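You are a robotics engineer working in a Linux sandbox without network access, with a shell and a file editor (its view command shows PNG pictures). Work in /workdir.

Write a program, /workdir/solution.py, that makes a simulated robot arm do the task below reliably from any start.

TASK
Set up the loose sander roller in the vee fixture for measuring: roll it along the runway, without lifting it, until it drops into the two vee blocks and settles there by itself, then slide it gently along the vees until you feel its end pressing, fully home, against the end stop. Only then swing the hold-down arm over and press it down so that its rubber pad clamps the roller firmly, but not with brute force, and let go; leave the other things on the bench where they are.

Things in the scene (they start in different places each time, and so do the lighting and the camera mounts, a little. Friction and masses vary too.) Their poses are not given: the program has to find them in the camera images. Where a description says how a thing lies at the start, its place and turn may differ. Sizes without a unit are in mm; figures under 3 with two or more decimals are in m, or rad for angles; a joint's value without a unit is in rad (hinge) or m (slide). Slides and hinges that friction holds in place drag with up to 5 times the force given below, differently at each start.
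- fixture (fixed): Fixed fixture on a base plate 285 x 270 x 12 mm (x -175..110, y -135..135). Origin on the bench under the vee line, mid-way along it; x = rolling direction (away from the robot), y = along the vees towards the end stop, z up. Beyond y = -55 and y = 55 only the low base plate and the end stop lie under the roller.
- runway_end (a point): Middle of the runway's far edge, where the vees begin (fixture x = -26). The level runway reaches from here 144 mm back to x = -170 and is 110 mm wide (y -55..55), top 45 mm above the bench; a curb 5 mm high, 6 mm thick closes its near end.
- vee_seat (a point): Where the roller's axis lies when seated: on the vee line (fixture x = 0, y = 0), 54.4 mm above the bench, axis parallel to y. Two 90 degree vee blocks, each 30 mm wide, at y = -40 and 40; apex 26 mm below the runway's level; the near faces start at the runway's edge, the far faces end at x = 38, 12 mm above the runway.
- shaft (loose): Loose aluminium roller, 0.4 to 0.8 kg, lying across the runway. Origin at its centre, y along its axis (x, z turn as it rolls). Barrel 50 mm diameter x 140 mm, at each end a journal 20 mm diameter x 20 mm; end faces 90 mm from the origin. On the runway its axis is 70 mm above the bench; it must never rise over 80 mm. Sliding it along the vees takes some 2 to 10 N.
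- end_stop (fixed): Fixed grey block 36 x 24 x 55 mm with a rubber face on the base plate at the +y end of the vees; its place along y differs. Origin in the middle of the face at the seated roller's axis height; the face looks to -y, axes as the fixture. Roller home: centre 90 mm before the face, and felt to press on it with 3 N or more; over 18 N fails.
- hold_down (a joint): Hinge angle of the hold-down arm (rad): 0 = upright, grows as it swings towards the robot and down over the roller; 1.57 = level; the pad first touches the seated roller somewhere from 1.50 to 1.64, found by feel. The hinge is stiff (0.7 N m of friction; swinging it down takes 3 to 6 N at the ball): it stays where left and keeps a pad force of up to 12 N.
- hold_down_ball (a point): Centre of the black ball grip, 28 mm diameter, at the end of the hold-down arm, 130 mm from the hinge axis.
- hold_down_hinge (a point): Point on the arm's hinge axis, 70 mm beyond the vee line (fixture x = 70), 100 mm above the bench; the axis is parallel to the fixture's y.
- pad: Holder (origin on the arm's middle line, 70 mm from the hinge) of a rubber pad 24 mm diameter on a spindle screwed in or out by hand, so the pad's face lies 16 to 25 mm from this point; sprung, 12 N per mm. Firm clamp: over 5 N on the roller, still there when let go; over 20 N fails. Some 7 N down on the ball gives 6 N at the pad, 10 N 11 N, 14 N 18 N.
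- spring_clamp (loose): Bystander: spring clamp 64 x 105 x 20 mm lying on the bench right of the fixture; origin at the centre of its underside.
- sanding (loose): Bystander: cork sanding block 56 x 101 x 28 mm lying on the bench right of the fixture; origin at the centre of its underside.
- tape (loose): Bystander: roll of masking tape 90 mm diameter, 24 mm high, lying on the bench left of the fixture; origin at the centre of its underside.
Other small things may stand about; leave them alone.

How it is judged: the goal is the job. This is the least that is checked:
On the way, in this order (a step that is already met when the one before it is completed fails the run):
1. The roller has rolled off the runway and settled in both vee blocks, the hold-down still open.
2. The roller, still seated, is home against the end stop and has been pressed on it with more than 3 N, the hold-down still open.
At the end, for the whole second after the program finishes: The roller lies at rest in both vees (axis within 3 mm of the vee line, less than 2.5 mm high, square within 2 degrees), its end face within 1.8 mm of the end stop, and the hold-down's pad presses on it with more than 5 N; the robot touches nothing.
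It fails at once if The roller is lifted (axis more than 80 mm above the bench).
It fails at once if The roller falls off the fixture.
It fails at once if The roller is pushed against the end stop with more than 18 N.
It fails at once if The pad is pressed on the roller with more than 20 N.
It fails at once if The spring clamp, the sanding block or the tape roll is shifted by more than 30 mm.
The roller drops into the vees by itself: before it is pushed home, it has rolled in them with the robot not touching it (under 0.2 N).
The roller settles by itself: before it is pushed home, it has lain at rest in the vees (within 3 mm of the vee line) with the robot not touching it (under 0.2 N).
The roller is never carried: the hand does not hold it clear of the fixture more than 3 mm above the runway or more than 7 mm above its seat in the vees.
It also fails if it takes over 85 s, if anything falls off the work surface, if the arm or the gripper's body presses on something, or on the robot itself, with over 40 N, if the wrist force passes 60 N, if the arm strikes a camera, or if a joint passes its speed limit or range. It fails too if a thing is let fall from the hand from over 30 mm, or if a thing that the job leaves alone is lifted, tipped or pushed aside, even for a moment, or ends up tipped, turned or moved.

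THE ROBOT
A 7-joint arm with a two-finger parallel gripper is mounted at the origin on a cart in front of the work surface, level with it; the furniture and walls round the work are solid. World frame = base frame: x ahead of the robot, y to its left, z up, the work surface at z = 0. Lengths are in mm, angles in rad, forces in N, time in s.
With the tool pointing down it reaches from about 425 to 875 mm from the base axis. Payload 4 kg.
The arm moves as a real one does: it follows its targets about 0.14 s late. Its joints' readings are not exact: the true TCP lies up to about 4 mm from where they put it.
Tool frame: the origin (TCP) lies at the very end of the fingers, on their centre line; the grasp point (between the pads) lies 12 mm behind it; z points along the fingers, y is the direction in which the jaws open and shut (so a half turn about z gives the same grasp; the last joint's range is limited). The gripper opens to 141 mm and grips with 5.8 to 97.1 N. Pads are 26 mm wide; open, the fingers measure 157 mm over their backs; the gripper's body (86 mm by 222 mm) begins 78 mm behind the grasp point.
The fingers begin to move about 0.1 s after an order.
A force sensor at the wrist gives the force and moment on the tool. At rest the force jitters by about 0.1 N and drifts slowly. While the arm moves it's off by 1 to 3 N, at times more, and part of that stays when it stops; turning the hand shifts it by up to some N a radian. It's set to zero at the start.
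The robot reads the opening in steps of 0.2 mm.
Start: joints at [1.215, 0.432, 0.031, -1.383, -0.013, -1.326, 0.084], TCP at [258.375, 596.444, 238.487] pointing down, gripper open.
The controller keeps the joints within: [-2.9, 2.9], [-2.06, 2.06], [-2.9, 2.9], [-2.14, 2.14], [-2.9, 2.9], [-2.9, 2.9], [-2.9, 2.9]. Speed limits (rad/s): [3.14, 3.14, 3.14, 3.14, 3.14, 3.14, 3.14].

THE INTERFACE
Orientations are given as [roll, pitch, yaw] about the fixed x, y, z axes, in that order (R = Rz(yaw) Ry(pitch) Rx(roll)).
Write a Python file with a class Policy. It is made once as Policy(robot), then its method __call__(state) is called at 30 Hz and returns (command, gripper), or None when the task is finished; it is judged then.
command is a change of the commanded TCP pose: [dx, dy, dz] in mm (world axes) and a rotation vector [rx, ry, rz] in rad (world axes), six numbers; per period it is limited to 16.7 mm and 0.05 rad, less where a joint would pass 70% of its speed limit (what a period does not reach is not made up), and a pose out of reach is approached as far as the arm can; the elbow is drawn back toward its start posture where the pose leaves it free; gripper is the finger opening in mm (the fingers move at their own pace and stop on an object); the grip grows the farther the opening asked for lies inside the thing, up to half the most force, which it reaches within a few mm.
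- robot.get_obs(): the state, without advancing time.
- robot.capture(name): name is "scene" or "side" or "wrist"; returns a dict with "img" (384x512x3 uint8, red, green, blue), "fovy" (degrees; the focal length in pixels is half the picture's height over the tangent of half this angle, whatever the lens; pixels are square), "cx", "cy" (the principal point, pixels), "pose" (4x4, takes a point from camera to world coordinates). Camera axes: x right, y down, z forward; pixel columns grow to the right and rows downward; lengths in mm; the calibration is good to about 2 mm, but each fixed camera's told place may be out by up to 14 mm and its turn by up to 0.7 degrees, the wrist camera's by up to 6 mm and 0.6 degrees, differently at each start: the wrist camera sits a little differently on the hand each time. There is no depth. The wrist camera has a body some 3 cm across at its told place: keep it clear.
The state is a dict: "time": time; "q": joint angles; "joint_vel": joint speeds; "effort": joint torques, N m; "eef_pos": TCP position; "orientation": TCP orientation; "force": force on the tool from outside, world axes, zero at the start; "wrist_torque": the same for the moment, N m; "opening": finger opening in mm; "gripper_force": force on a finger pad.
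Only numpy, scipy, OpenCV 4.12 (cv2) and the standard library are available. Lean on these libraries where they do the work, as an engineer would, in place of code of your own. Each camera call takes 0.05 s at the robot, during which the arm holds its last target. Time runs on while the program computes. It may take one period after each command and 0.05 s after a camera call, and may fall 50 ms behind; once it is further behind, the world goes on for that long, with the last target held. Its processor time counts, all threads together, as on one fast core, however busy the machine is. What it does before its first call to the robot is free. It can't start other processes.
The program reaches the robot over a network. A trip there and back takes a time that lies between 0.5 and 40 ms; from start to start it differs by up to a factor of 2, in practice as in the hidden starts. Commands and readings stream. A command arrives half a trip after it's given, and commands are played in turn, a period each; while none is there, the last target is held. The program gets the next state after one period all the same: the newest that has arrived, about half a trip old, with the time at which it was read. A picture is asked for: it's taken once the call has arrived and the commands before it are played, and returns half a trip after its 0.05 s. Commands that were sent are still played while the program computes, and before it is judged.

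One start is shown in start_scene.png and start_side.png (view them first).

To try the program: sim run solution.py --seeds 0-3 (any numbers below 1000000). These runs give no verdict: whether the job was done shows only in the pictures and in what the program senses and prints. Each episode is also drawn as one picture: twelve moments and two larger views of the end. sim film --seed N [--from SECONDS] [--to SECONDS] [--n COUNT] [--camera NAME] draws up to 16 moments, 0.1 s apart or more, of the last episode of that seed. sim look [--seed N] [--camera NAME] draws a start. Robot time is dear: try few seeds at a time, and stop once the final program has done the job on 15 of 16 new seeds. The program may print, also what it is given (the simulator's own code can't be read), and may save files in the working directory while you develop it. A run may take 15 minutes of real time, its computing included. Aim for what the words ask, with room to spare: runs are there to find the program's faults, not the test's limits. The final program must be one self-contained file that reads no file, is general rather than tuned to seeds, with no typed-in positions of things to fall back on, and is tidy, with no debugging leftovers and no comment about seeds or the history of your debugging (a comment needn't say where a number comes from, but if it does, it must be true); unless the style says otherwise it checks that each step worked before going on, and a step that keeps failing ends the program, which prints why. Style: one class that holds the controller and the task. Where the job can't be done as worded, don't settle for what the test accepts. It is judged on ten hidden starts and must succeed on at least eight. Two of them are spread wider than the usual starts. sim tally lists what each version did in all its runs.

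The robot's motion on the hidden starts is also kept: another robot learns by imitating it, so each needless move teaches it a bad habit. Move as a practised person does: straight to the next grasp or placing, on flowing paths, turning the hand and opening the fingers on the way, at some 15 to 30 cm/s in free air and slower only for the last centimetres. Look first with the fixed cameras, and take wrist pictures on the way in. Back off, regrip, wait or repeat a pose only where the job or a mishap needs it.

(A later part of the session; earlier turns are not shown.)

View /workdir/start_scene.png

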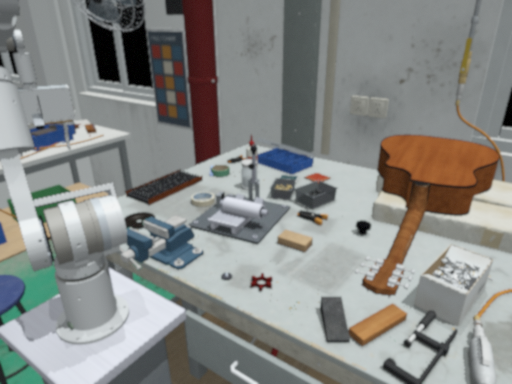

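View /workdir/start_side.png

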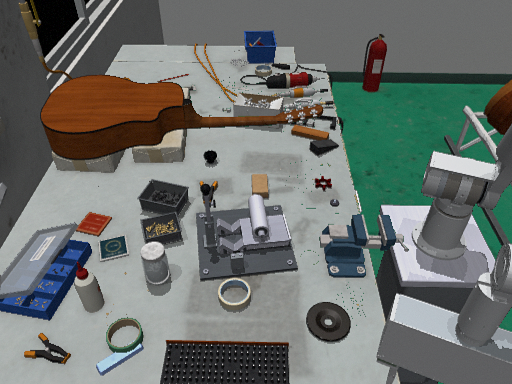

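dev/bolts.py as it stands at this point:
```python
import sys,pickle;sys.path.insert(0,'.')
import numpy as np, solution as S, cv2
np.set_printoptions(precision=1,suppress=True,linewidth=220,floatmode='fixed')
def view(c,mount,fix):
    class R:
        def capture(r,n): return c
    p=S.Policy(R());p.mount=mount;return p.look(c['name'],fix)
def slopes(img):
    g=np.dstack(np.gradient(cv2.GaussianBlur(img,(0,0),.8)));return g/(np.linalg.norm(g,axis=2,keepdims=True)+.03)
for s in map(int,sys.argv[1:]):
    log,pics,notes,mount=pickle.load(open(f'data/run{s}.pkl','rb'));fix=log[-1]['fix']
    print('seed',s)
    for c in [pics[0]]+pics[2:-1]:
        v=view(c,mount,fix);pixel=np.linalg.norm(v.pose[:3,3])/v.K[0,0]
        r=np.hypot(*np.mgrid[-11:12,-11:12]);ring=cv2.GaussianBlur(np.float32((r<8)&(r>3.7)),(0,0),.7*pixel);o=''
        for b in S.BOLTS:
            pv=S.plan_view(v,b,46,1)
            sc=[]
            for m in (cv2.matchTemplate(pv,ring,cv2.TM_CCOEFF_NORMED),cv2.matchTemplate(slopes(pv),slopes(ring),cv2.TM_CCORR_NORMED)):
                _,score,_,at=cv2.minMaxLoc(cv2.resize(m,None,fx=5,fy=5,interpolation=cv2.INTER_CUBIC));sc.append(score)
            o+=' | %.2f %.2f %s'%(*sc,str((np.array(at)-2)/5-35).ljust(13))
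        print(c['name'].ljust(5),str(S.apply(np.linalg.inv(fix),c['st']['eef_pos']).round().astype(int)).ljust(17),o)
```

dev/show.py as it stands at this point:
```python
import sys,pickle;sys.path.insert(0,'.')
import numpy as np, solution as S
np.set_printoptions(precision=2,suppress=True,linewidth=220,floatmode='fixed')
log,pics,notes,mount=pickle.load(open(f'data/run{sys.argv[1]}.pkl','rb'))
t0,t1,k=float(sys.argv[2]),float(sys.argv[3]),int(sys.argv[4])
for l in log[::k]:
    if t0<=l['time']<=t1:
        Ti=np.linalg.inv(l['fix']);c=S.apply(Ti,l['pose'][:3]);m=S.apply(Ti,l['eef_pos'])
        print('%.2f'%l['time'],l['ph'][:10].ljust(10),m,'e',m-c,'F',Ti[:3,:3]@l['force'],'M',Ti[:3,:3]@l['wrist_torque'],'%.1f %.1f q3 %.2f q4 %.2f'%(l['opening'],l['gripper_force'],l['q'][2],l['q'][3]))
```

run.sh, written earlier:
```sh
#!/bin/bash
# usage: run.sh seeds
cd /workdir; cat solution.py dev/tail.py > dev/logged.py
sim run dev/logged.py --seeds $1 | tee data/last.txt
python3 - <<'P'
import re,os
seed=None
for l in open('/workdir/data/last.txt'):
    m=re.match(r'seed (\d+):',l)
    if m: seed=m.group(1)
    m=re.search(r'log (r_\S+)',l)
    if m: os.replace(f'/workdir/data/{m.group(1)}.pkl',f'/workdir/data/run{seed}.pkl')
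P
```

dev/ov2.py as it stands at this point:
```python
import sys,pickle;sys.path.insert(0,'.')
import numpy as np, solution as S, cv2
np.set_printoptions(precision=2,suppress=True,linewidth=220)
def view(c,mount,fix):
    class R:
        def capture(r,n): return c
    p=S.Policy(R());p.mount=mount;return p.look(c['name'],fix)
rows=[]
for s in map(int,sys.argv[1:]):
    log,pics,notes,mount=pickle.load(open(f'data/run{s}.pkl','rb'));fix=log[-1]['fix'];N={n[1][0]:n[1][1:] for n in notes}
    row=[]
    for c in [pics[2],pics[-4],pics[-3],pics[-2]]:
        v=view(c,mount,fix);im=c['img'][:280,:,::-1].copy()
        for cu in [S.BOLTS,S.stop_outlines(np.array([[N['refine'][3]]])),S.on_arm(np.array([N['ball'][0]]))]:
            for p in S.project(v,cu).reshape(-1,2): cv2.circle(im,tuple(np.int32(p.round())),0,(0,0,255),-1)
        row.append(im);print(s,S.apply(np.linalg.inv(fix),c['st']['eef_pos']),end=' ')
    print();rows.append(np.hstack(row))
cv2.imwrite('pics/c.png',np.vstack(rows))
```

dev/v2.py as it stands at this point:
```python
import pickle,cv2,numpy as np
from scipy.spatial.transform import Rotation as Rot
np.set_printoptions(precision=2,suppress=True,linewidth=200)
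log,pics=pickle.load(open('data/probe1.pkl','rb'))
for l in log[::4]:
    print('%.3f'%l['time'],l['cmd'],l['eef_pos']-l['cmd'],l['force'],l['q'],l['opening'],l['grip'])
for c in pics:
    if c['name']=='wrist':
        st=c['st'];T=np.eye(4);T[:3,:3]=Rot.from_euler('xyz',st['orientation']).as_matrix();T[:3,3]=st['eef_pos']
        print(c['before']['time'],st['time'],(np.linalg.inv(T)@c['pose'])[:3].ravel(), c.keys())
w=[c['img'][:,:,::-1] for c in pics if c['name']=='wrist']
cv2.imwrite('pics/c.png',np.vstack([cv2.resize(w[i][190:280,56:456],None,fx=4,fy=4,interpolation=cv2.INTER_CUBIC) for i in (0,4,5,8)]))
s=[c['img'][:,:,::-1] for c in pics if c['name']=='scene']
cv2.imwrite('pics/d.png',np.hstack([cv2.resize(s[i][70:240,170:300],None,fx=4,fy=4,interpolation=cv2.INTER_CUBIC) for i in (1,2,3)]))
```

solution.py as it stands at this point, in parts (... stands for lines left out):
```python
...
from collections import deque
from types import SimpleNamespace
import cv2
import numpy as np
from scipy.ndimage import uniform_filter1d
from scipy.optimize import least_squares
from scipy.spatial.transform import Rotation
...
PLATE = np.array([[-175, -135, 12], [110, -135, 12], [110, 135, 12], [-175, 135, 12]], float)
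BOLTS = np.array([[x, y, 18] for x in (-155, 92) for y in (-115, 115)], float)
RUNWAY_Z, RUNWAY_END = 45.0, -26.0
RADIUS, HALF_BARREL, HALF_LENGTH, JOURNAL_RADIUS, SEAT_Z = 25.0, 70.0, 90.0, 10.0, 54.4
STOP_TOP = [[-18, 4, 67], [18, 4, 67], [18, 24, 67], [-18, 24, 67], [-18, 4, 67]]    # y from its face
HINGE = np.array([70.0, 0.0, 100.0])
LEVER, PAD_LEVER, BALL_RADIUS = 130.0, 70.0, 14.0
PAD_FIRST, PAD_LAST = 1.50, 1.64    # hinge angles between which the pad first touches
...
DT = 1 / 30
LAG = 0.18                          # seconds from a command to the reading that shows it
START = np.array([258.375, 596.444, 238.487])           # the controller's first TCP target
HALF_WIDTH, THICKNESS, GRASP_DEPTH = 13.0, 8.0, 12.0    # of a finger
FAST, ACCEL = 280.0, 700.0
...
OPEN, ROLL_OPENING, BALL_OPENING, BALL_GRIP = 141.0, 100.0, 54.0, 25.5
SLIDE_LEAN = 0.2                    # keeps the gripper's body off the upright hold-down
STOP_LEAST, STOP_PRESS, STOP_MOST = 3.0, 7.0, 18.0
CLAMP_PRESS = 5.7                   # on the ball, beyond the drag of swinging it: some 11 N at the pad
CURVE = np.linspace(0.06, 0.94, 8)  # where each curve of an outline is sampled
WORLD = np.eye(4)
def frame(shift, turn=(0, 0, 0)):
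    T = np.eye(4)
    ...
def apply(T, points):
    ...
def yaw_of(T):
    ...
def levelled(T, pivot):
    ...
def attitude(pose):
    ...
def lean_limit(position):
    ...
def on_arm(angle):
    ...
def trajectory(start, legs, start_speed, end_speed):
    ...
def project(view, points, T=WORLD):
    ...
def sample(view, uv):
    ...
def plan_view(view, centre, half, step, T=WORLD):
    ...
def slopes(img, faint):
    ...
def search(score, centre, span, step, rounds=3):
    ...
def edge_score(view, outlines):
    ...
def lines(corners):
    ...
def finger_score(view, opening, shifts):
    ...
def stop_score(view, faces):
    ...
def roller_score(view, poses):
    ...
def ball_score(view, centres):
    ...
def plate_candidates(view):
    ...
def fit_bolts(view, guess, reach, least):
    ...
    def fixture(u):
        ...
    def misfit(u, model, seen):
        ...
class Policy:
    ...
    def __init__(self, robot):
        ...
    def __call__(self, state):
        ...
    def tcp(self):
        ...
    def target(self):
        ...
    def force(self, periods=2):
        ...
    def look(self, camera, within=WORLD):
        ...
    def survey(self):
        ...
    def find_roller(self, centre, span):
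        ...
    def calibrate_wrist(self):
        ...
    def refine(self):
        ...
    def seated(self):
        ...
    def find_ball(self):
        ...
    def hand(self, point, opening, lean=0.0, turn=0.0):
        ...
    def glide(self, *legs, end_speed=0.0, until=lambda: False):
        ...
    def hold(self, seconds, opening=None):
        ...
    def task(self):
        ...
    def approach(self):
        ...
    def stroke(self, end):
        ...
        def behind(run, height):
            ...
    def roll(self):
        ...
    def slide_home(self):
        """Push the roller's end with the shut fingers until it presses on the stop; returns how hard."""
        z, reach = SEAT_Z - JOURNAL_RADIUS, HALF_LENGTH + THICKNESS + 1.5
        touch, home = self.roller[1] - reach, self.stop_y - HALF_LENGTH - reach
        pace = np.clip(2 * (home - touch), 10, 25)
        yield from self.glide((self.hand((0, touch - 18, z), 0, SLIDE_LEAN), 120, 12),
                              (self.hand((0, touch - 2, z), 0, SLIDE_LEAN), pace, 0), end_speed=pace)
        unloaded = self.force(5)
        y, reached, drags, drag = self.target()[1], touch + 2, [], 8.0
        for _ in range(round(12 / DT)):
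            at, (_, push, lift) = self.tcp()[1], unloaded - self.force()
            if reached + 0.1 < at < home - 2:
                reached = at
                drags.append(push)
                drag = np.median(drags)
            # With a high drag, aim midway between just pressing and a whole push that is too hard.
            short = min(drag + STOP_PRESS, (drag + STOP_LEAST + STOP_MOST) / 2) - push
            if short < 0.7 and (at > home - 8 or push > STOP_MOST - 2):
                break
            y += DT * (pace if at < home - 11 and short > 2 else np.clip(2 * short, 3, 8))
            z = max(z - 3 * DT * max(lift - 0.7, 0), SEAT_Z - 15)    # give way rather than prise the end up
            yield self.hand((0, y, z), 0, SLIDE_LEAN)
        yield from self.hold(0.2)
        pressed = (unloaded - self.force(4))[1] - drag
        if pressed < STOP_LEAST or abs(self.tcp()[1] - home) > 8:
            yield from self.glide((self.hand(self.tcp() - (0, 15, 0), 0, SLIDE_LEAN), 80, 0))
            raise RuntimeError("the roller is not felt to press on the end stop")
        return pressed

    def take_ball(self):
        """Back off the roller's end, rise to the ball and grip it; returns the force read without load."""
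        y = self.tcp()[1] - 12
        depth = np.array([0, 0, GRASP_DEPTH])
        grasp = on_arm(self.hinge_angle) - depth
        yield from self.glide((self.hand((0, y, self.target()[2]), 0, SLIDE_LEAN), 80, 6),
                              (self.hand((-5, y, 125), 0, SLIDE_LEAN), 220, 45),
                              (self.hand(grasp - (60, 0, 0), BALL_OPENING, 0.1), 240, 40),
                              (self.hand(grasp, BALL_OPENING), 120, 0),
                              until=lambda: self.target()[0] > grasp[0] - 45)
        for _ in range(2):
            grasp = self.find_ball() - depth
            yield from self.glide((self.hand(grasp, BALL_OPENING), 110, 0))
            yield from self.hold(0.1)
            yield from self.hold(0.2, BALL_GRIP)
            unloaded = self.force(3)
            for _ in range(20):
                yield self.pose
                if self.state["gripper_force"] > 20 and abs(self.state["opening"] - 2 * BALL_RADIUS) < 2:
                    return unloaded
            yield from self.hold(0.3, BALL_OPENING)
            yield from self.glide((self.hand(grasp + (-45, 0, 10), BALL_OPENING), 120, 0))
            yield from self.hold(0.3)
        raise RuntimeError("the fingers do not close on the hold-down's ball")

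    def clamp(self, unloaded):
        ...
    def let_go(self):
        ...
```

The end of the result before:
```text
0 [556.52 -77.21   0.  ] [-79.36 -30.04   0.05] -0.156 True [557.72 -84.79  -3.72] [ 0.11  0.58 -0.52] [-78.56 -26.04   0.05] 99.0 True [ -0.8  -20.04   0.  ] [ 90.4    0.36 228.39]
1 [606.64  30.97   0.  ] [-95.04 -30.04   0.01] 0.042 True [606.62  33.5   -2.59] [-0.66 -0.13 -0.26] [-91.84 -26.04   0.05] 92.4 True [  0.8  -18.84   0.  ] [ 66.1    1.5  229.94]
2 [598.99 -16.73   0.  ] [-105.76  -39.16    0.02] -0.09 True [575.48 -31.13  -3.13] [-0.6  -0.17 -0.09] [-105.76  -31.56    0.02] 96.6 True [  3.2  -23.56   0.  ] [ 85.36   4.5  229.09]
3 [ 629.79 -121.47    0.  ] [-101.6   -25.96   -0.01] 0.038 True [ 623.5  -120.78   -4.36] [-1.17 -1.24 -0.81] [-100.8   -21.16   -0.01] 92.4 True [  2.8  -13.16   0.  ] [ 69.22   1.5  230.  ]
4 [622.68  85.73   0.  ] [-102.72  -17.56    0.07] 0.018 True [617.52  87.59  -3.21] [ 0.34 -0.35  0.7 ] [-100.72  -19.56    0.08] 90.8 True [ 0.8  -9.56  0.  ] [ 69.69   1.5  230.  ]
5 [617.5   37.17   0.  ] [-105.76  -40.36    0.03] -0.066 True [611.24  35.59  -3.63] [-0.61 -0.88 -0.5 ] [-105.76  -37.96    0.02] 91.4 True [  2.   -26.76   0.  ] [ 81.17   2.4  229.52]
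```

```bash
cd /workdir; python3 - <<'E'
s=open('solution.py').read()
def rep(a,b):
    global s
    assert s.count(a)==1,(a,s.count(a)); s=s.replace(a,b)
rep("z, reach = SEAT_Z - JOURNAL_RADIUS,","x, z, reach = self.roller[0], SEAT_Z - JOURNAL_RADIUS,")
rep("(0, touch - 18, z)","(x, touch - 18, z)");rep("(0, touch - 2, z)","(x, touch - 2, z)");rep("yield self.hand((0, y, z), 0","yield self.hand((x, y, z), 0")
rep("        y = self.tcp()[1] - 12\n","        (x, _, z), y = self.target(), self.tcp()[1] - 12\n")
rep("(0, y, self.target()[2])","(x, y, z)")
open('solution.py','w').write(s)
E
dev/run.sh 100-105
```

```text
seed 100: ran (18.03 s)
  peaks (forces smoothed over 0.04 s; joint_speed as a share of its limit): {'wrist_N': 14.93, 'joint_speed': 0.2}
  printed:
    0.00 [633.6 -68.2   0. ] [-68.64 -25.96   0.12]:0.61 [-0.046]:1.27 [-5.592 -0.264 -0.704]:0.70 cpu 0.315
    2.73 [623.3 -71.2  -3.9] [-73.44 -23.16   0.11]:0.97 [97.]:1.38 cpu 0.071
    5.34 [623.3 -71.2  -3.9] [  2.    -11.96    0.012]:0.55 cpu 0.042
    8.79 slide_home touch=-111.46 home=-92.50 at=-88.93 drag=2.27 push=8.63
    10.19 [623.3 -71.2  -3.9] [-0.068  8.34 ]:0.96 cpu 0.027
    15.31 clamp actual=1.58 drag=7.66 push=12.71
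    Done: pressed home with about 7 N, clamped with about 11 N.
    log r_1799219346_2035
seed 101: ran (18.03 s)
  peaks (forces smoothed over 0.04 s; joint_speed as a share of its limit): {'wrist_N': 14.47, 'joint_speed': 0.17}
  printed:
    0.00 [619.3 -65.6   0. ] [-96.64  -21.4     0.026]:0.75 [0.088]:2.31 [-4.548  1.26  -1.856]:0.84 cpu 0.323
    2.74 [610.2 -55.3  -3.7] [-92.64  -16.6     0.061]:1.23 [99.6]:1.70 cpu 0.072
    5.36 [610.2 -55.3  -3.7] [ 1.2 -8.6  0. ]:0.55 cpu 0.044
    8.73 slide_home touch=-108.10 home=-89.90 at=-89.36 drag=2.08 push=8.46
    10.17 [610.2 -55.3  -3.7] [0.074 1.5  ]:1.24 cpu 0.021
    15.34 clamp actual=1.59 drag=8.18 push=13.27
    Done: pressed home with about 7 N, clamped with about 12 N.
    log r_1799219336_2037
seed 102: ran (18.17 s)
  peaks (forces smoothed over 0.04 s; joint_speed as a share of its limit): {'wrist_N': 15.01, 'joint_speed': 0.19}
  printed:
    0.00 [582.4 -11.5   0. ] [-86.24  -20.44   -0.082]:0.57 [-0.034]:1.23 [ 0.9   -0.096  5.6  ]:0.69 cpu 0.380
    2.48 [576.9   5.1  -2.7] [-84.24  -15.64   -0.082]:1.06 [91.]:1.33 cpu 0.074
    5.22 [576.9   5.1  -2.7] [ 0.8  -9.64  0.  ]:0.66 cpu 0.045
    9.18 slide_home touch=-109.14 home=-98.50 at=-95.70 drag=1.41 push=7.92
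    10.61 [576.9   5.1  -2.7] [-0.042  2.1  ]:1.65 cpu 0.024
    15.46 clamp actual=1.56 drag=7.58 push=12.64
    Done: pressed home with about 8 N, clamped with about 13 N.
    log r_1799219339_2033
seed 103: ran (19.03 s)
  peaks (forces smoothed over 0.04 s; joint_speed as a share of its limit): {'wrist_N': 14.76, 'joint_speed': 0.23}
  printed:
    0.00 [ 522.5 -168.2    0. ] [-88.    -26.44   -0.084]:0.67 [0.106]:2.25 [-4.5    3.096  0.   ]:0.74 cpu 0.370
    2.97 [ 522.9 -184.    -4. ] [-88.    -21.64   -0.084]:0.98 [87.]:1.40 cpu 0.071
    5.78 [ 522.9 -184.    -4. ] [  4.   -14.44   0.  ]:0.56 cpu 0.045
    9.72 slide_home touch=-113.94 home=-102.50 at=-100.67 drag=1.54 push=7.90
    11.19 [ 522.9 -184.    -4. ] [0.08 2.4 ]:0.95 cpu 0.022
    16.38 clamp actual=1.59 drag=7.73 push=13.13
    Done: pressed home with about 7 N, clamped with about 13 N.
    log r_1799219343_2034
seed 104: ran (18.15 s)
  peaks (forces smoothed over 0.04 s; joint_speed as a share of its limit): {'wrist_N': 14.74, 'joint_speed': 0.19}
  printed:
    0.00 [572.4 -21.5   0. ] [-94.4  -24.04  -0.07]:0.61 [0.03]:2.20 [-4.74  -0.996 -1.216]:0.68 cpu 0.384
    2.48 [583.6 -26.8  -2.5] [-91.2   -23.24   -0.095]:1.02 [97.]:1.32 cpu 0.077
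    5.29 [583.6 -26.8  -2.5] [  0.8  -16.04   0.  ]:0.50 cpu 0.045
    9.21 slide_home touch=-115.54 home=-92.50 at=-90.42 drag=2.28 push=8.78
    10.64 [583.6 -26.8  -2.5] [0.028 2.4  ]:0.99 cpu 0.022
    15.45 clamp actual=1.56 drag=7.73 push=12.74
    Done: pressed home with about 8 N, clamped with about 12 N.
    log r_1799219411_2066
seed 105: ran (17.61 s)
  peaks (forces smoothed over 0.04 s; joint_speed as a share of its limit): {'wrist_N': 14.28, 'joint_speed': 0.18}
  printed:
    0.00 [635.4  52.1   0. ] [-85.76 -25.96   0.01]:0.67 [0.109]:2.13 [-0.66   6.096 -0.384]:0.83 cpu 0.367
    2.39 [636.6  61.   -2.9] [-85.76 -25.56   0.01]:1.10 [88.84]:1.48 cpu 0.070
    5.01 [636.6  61.   -2.9] [  0.   -16.36   0.  ]:0.60 cpu 0.033
    7.87 slide_home touch=-115.86 home=-100.66 at=-100.19 drag=1.53 push=7.83
    9.30 [636.6  61.   -2.9] [0.098 2.16 ]:1.41 cpu 0.023
    14.92 clamp actual=1.62 drag=7.31 push=12.32
    Done: pressed home with about 7 N, clamped with about 12 N.
    log r_1799219417_2069
seed 100 drawn, picture: /workdir/pics/film_19_100.png
seed 101 drawn, picture: /workdir/pics/film_19_101.png
seed 102 drawn, picture: /workdir/pics/film_19_102.png
seed 103 drawn, picture: /workdir/pics/film_19_103.png
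seed 104 drawn, picture: /workdir/pics/film_19_104.png
seed 105 drawn, picture: /workdir/pics/film_19_105.png
6 run
```

```bash
cd /workdir; python3 dev/bolts.py 100 103 104; cat > dev/ov2.py <<'E'
import sys,pickle;sys.path.insert(0,'.')
import numpy as np, solution as S, cv2
def view(c,mount,fix):
    class R:
        def capture(r,n): return c
    p=S.Policy(R());p.mount=mount;return p.look(c['name'],fix)
rows=[]
for s in map(int,sys.argv[1:]):
    log,pics,notes,mount=pickle.load(open(f'data/run{s}.pkl','rb'));fix=log[-1]['fix']
    row=[]
    for c in [pics[2],pics[-4],pics[-3],pics[-2]]:
        v=view(c,mount,fix);im=c['img'][:280,:,::-1].copy()
        for cu in [S.BOLTS,S.lines(S.STOP_TOP)+[0,notes['stop'],0]]:
            for p in S.project(v,cu).reshape(-1,2): cv2.circle(im,tuple(np.int32(p.round())),0,(0,0,255),-1)
        row.append(im)
    rows.append(np.hstack(row))
cv2.imwrite('pics/c.png',np.vstack(rows))
E
python3 dev/ov2.py 100 101 102 103 104 105; sed -i 's/bolts.py//' /dev/null 2>/dev/null; python3 dev/show.py 100 10.1 12.2 2
```

View /workdir/pics/c.png

```text
seed 100
side  [-491  583  242]   | 0.83 0.79 [12.0  3.8]   | 0.97 0.94 [6.8 2.6]     | 0.65 0.60 [-31.4  35.4] | 0.94 0.88 [5.2 9.6]    
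wrist [-127   91  233]   | 0.50 0.46 [ 8.6 19.6]   | 0.87 0.88 [-0.4 -0.2]   | 0.88 0.87 [-0.4 -0.4]   | 0.80 0.76 [-0.6 -0.8]  
wrist [ -25 -138   99]   | 0.34 0.34 [-26.6 -25.6] | 0.28 0.26 [-13.4 -16.6] | 0.98 0.95 [2.6 7.2]     | 0.64 0.53 [  2.4 -18.6]
wrist [ 16 -11 206]      | 0.00 0.38 [  2.0 -14.6] | 0.24 0.33 [ 15.4 -15.4] | 0.95 0.96 [1.0 7.2]     | 0.94 0.95 [-0.4  7.6]  
wrist [-67   7 147]      | 0.45 0.41 [-17.4  31.8] | 0.51 0.44 [  6.6 -12.6] | 0.99 0.95 [0.6 5.2]     | 0.98 0.93 [-1.2  5.4]  
seed 103
side  [-156  810  242]   | 0.77 0.70 [0.2 7.8]     | 0.95 0.89 [-3.4  4.4]   | 0.77 0.64 [ 1.4 11.4]   | 0.97 0.95 [-1.2  8.0]  
wrist [-104  115  232]   | 0.46 0.47 [ 15.6 -24.4] | 0.81 0.88 [-0.4  0.6]   | 0.98 0.96 [-0.4  1.0]   | 0.99 0.99 [-0.4  0.4]  
wrist [ -29 -134   96]   | 0.39 0.39 [ 22.2 -21.4] | 0.33 0.39 [ -8.8 -14.8] | 0.99 0.97 [4.2 3.8]     | 0.59 0.52 [4.4 5.2]    
wrist [  2 -12 203]      | 0.38 0.42 [-12.6  12.6] | 0.38 0.36 [-25.6   4.2] | 0.98 0.98 [1.4 2.8]     | 0.98 0.98 [1.6 2.6]    
wrist [-66   2 144]      | 0.50 0.49 [ 26.4 -23.0] | 0.47 0.45 [ 26.6 -22.8] | 0.99 0.97 [1.6 2.4]     | 0.99 0.96 [1.8 1.8]    
seed 104
side  [-418  567  241]   | 0.75 0.77 [-12.0  -8.2] | 0.93 0.90 [-11.8  -5.4] | 0.57 0.59 [-19.4 -31.4] | 0.98 0.94 [-9.8 -3.4]  
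wrist [-138   88  231]   | 0.96 0.96 [-0.2 -1.4]   | 0.92 0.89 [ 0.0 -0.8]   | 0.98 0.96 [ 0.2 -1.4]   | 0.97 0.93 [-0.4 -0.8]  
wrist [ -25 -137   97]   | 0.31 0.32 [-27.0  -5.4] | 0.43 0.42 [-27.4  -0.2] | 0.99 0.96 [0.6 2.8]     | 0.69 0.67 [0.4 1.0]    
wrist [  9 -11 206]      | 0.00 0.35 [-12.8  31.4] | 0.02 0.32 [ 13.6 -29.6] | 0.97 0.96 [0.2 1.0]     | 0.97 0.97 [0.0 0.6]    
wrist [-68   4 149]      | 0.43 0.45 [3.8 5.6]     | 0.44 0.39 [  2.6 -14.4] | 0.99 0.95 [0.2 0.6]     | 0.99 0.96 [-0.2  0.4]  
10.12 take_ball/ [ 11.53 -23.16 196.95] e [-17.97 -18.53 -16.65] F [-1.40 -1.33  1.09] M [-0.02  0.25 -0.02] 40.1 0.0 q3 -0.08 q4 -1.59
10.19 take_ball/ [ 16.22 -10.85 205.89] e [-23.03  -9.77 -10.89] F [-2.85  4.42  0.29] M [0.37 0.26 0.04] 44.8 0.0 q3 -0.07 q4 -1.56
10.34 take_ball/ [ 31.68   1.40 216.88] e [-17.30  -0.56  -1.86] F [-0.29  0.93  0.18] M [0.09 0.03 0.00] 51.7 0.0 q3 -0.05 q4 -1.48
10.41 take_ball/ [ 34.02   3.41 218.86] e [-24.15  -0.92  -0.52] F [-6.47 -0.10  2.64] M [-0.07  0.74  0.01] 52.4 0.0 q3 -0.05 q4 -1.46
10.47 take_ball/ [ 40.40   5.54 220.75] e [-25.86  -0.50   1.67] F [-1.62 -1.07  0.13] M [-0.04  0.16 -0.01] 52.4 0.0 q3 -0.04 q4 -1.43
10.54 take_ball/ [ 48.99   8.42 222.46] e [-24.05   1.13   4.11] F [-0.58  0.02  0.97] M [0.01 0.13 0.01] 52.6 0.0 q3 -0.03 q4 -1.39
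10.61 take_ball/ [ 57.56  10.89 223.05] e [-19.74   2.82   5.18] F [-0.86  0.94  0.86] M [ 0.02  0.08 -0.01] 53.1 0.0 q3 -0.02 q4 -1.35
10.68 take_ball/ [ 65.33  12.67 222.73] e [-13.45   4.33   5.02] F [-0.45  0.39 -0.71] M [-0.01  0.01 -0.01] 53.3 0.0 q3 -0.01 q4 -1.31
10.74 take_ball/ [ 72.03  13.83 221.85] e [-6.75  5.49  4.15] F [-1.45  0.77  0.45] M [ 0.02  0.01 -0.01] 53.6 0.0 q3 -0.01 q4 -1.28
10.81 take_ball/ [ 76.94  14.19 221.23] e [-1.84  5.85  3.53] F [0.31 0.68 0.48] M [ 0.03 -0.09 -0.02] 53.8 0.0 q3 0.00 q4 -1.26
10.88 take_ball/ [ 78.09  13.10 220.75] e [-0.69  4.76  3.04] F [-0.51  0.80  0.47] M [ 0.00  0.00 -0.03] 54.0 0.0 q3 0.00 q4 -1.25
10.94 take_ball/ [ 78.49  11.76 220.17] e [-0.29  3.42  2.47] F [-0.67  0.27  0.60] M [ 0.00  0.02 -0.02] 54.0 0.0 q3 0.01 q4 -1.25
11.01 take_ball  [ 78.63  10.37 219.60] e [-0.15  2.03  1.90] F [-0.80  0.39  0.53] M [-0.00  0.04 -0.00] 49.1 0.0 q3 0.01 q4 -1.25
11.07 take_ball  [ 78.76   9.13 219.11] e [-0.03  0.79  1.40] F [-0.61  0.43  0.34] M [-0.01  0.03  0.00] 40.8 0.0 q3 0.01 q4 -1.24
11.14 take_ball  [ 78.83   7.99 218.68] e [ 0.05 -0.35  0.97] F [-0.90  0.60 -0.03] M [ 0.01  0.02 -0.01] 31.6 0.0 q3 0.01 q4 -1.24
11.21 take_ball  [ 78.89   7.58 218.44] e [ 0.11 -0.76  0.74] F [-0.92  2.53  1.34] M [ 0.50  0.11 -0.00] 27.1 17.5 q3 0.01 q4 -1.24
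11.28 clamp      [ 78.87   7.60 218.45] e [ 1.26 -0.74  0.67] F [-0.51  0.09  1.51] M [-0.01  0.02 -0.03] 26.7 47.5 q3 0.01 q4 -1.24
11.34 clamp      [ 78.88   7.57 218.42] e [ 3.98 -0.77  0.51] F [-0.58  0.52  2.04] M [ 0.08  0.03 -0.04] 26.7 48.5 q3 0.01 q4 -1.24
11.41 clamp      [ 78.87   7.56 218.43] e [ 8.25 -0.78  0.41] F [-0.69  0.42  2.42] M [ 0.09  0.04 -0.02] 26.7 48.6 q3 0.02 q4 -1.24
11.47 clamp      [ 78.86   7.58 218.36] e [14.07 -0.76  0.12] F [1.25 1.08 7.61] M [ 0.21 -0.25 -0.04] 26.7 48.5 q3 0.02 q4 -1.25
11.54 clamp      [ 78.80   7.54 218.40] e [21.38 -0.80  0.26] F [8.65 2.00 4.00] M [ 0.24 -1.88 -0.02] 26.7 48.5 q3 0.02 q4 -1.25
11.61 clamp      [ 75.71   7.50 218.49] e [26.83 -0.85  1.19] F [7.63 1.10 4.58] M [ 0.38 -1.89 -0.02] 26.7 48.6 q3 0.02 q4 -1.27
11.68 clamp      [ 70.32   7.35 218.53] e [29.94 -1.00  2.71] F [8.01 2.29 3.33] M [ 0.49 -2.09 -0.03] 26.7 48.6 q3 0.02 q4 -1.28
11.74 clamp      [ 63.48   7.28 218.25] e [31.46 -1.07  4.63] F [9.28 0.86 3.05] M [ 0.25 -2.30 -0.04] 26.7 48.5 q3 0.01 q4 -1.31
11.81 clamp      [ 55.52   7.13 217.45] e [31.70 -1.22  6.61] F [7.26 0.81 3.77] M [ 0.12 -2.19 -0.01] 26.7 48.5 q3 0.01 q4 -1.33
11.88 clamp      [ 47.23   6.98 216.09] e [31.41 -1.37  8.57] F [7.60 0.24 3.27] M [ 0.06 -2.12  0.00] 26.7 48.6 q3 0.01 q4 -1.36
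11.94 clamp      [ 38.96   6.81 214.20] e [30.88 -1.54 10.54] F [7.83 0.52 5.10] M [ 0.03 -2.01 -0.01] 26.7 48.6 q3 0.00 q4 -1.38
12.01 clamp      [ 30.81   6.65 211.74] e [30.21 -1.70 12.38] F [6.69 0.98 5.79] M [-0.02 -1.86 -0.00] 26.7 48.5 q3 0.00 q4 -1.41
12.07 clamp      [ 22.78   6.48 208.76] e [29.36 -1.88 14.14] F [ 5.87 -0.28  7.46] M [-0.05 -1.69 -0.01] 26.7 48.6 q3 -0.00 q4 -1.44
12.14 clamp      [ 14.93   6.41 205.24] e [28.37 -1.95 15.69] F [ 4.70 -0.61  9.37] M [-0.06 -1.49 -0.02] 26.7 48.6 q3 -0.01 q4 -1.46
```

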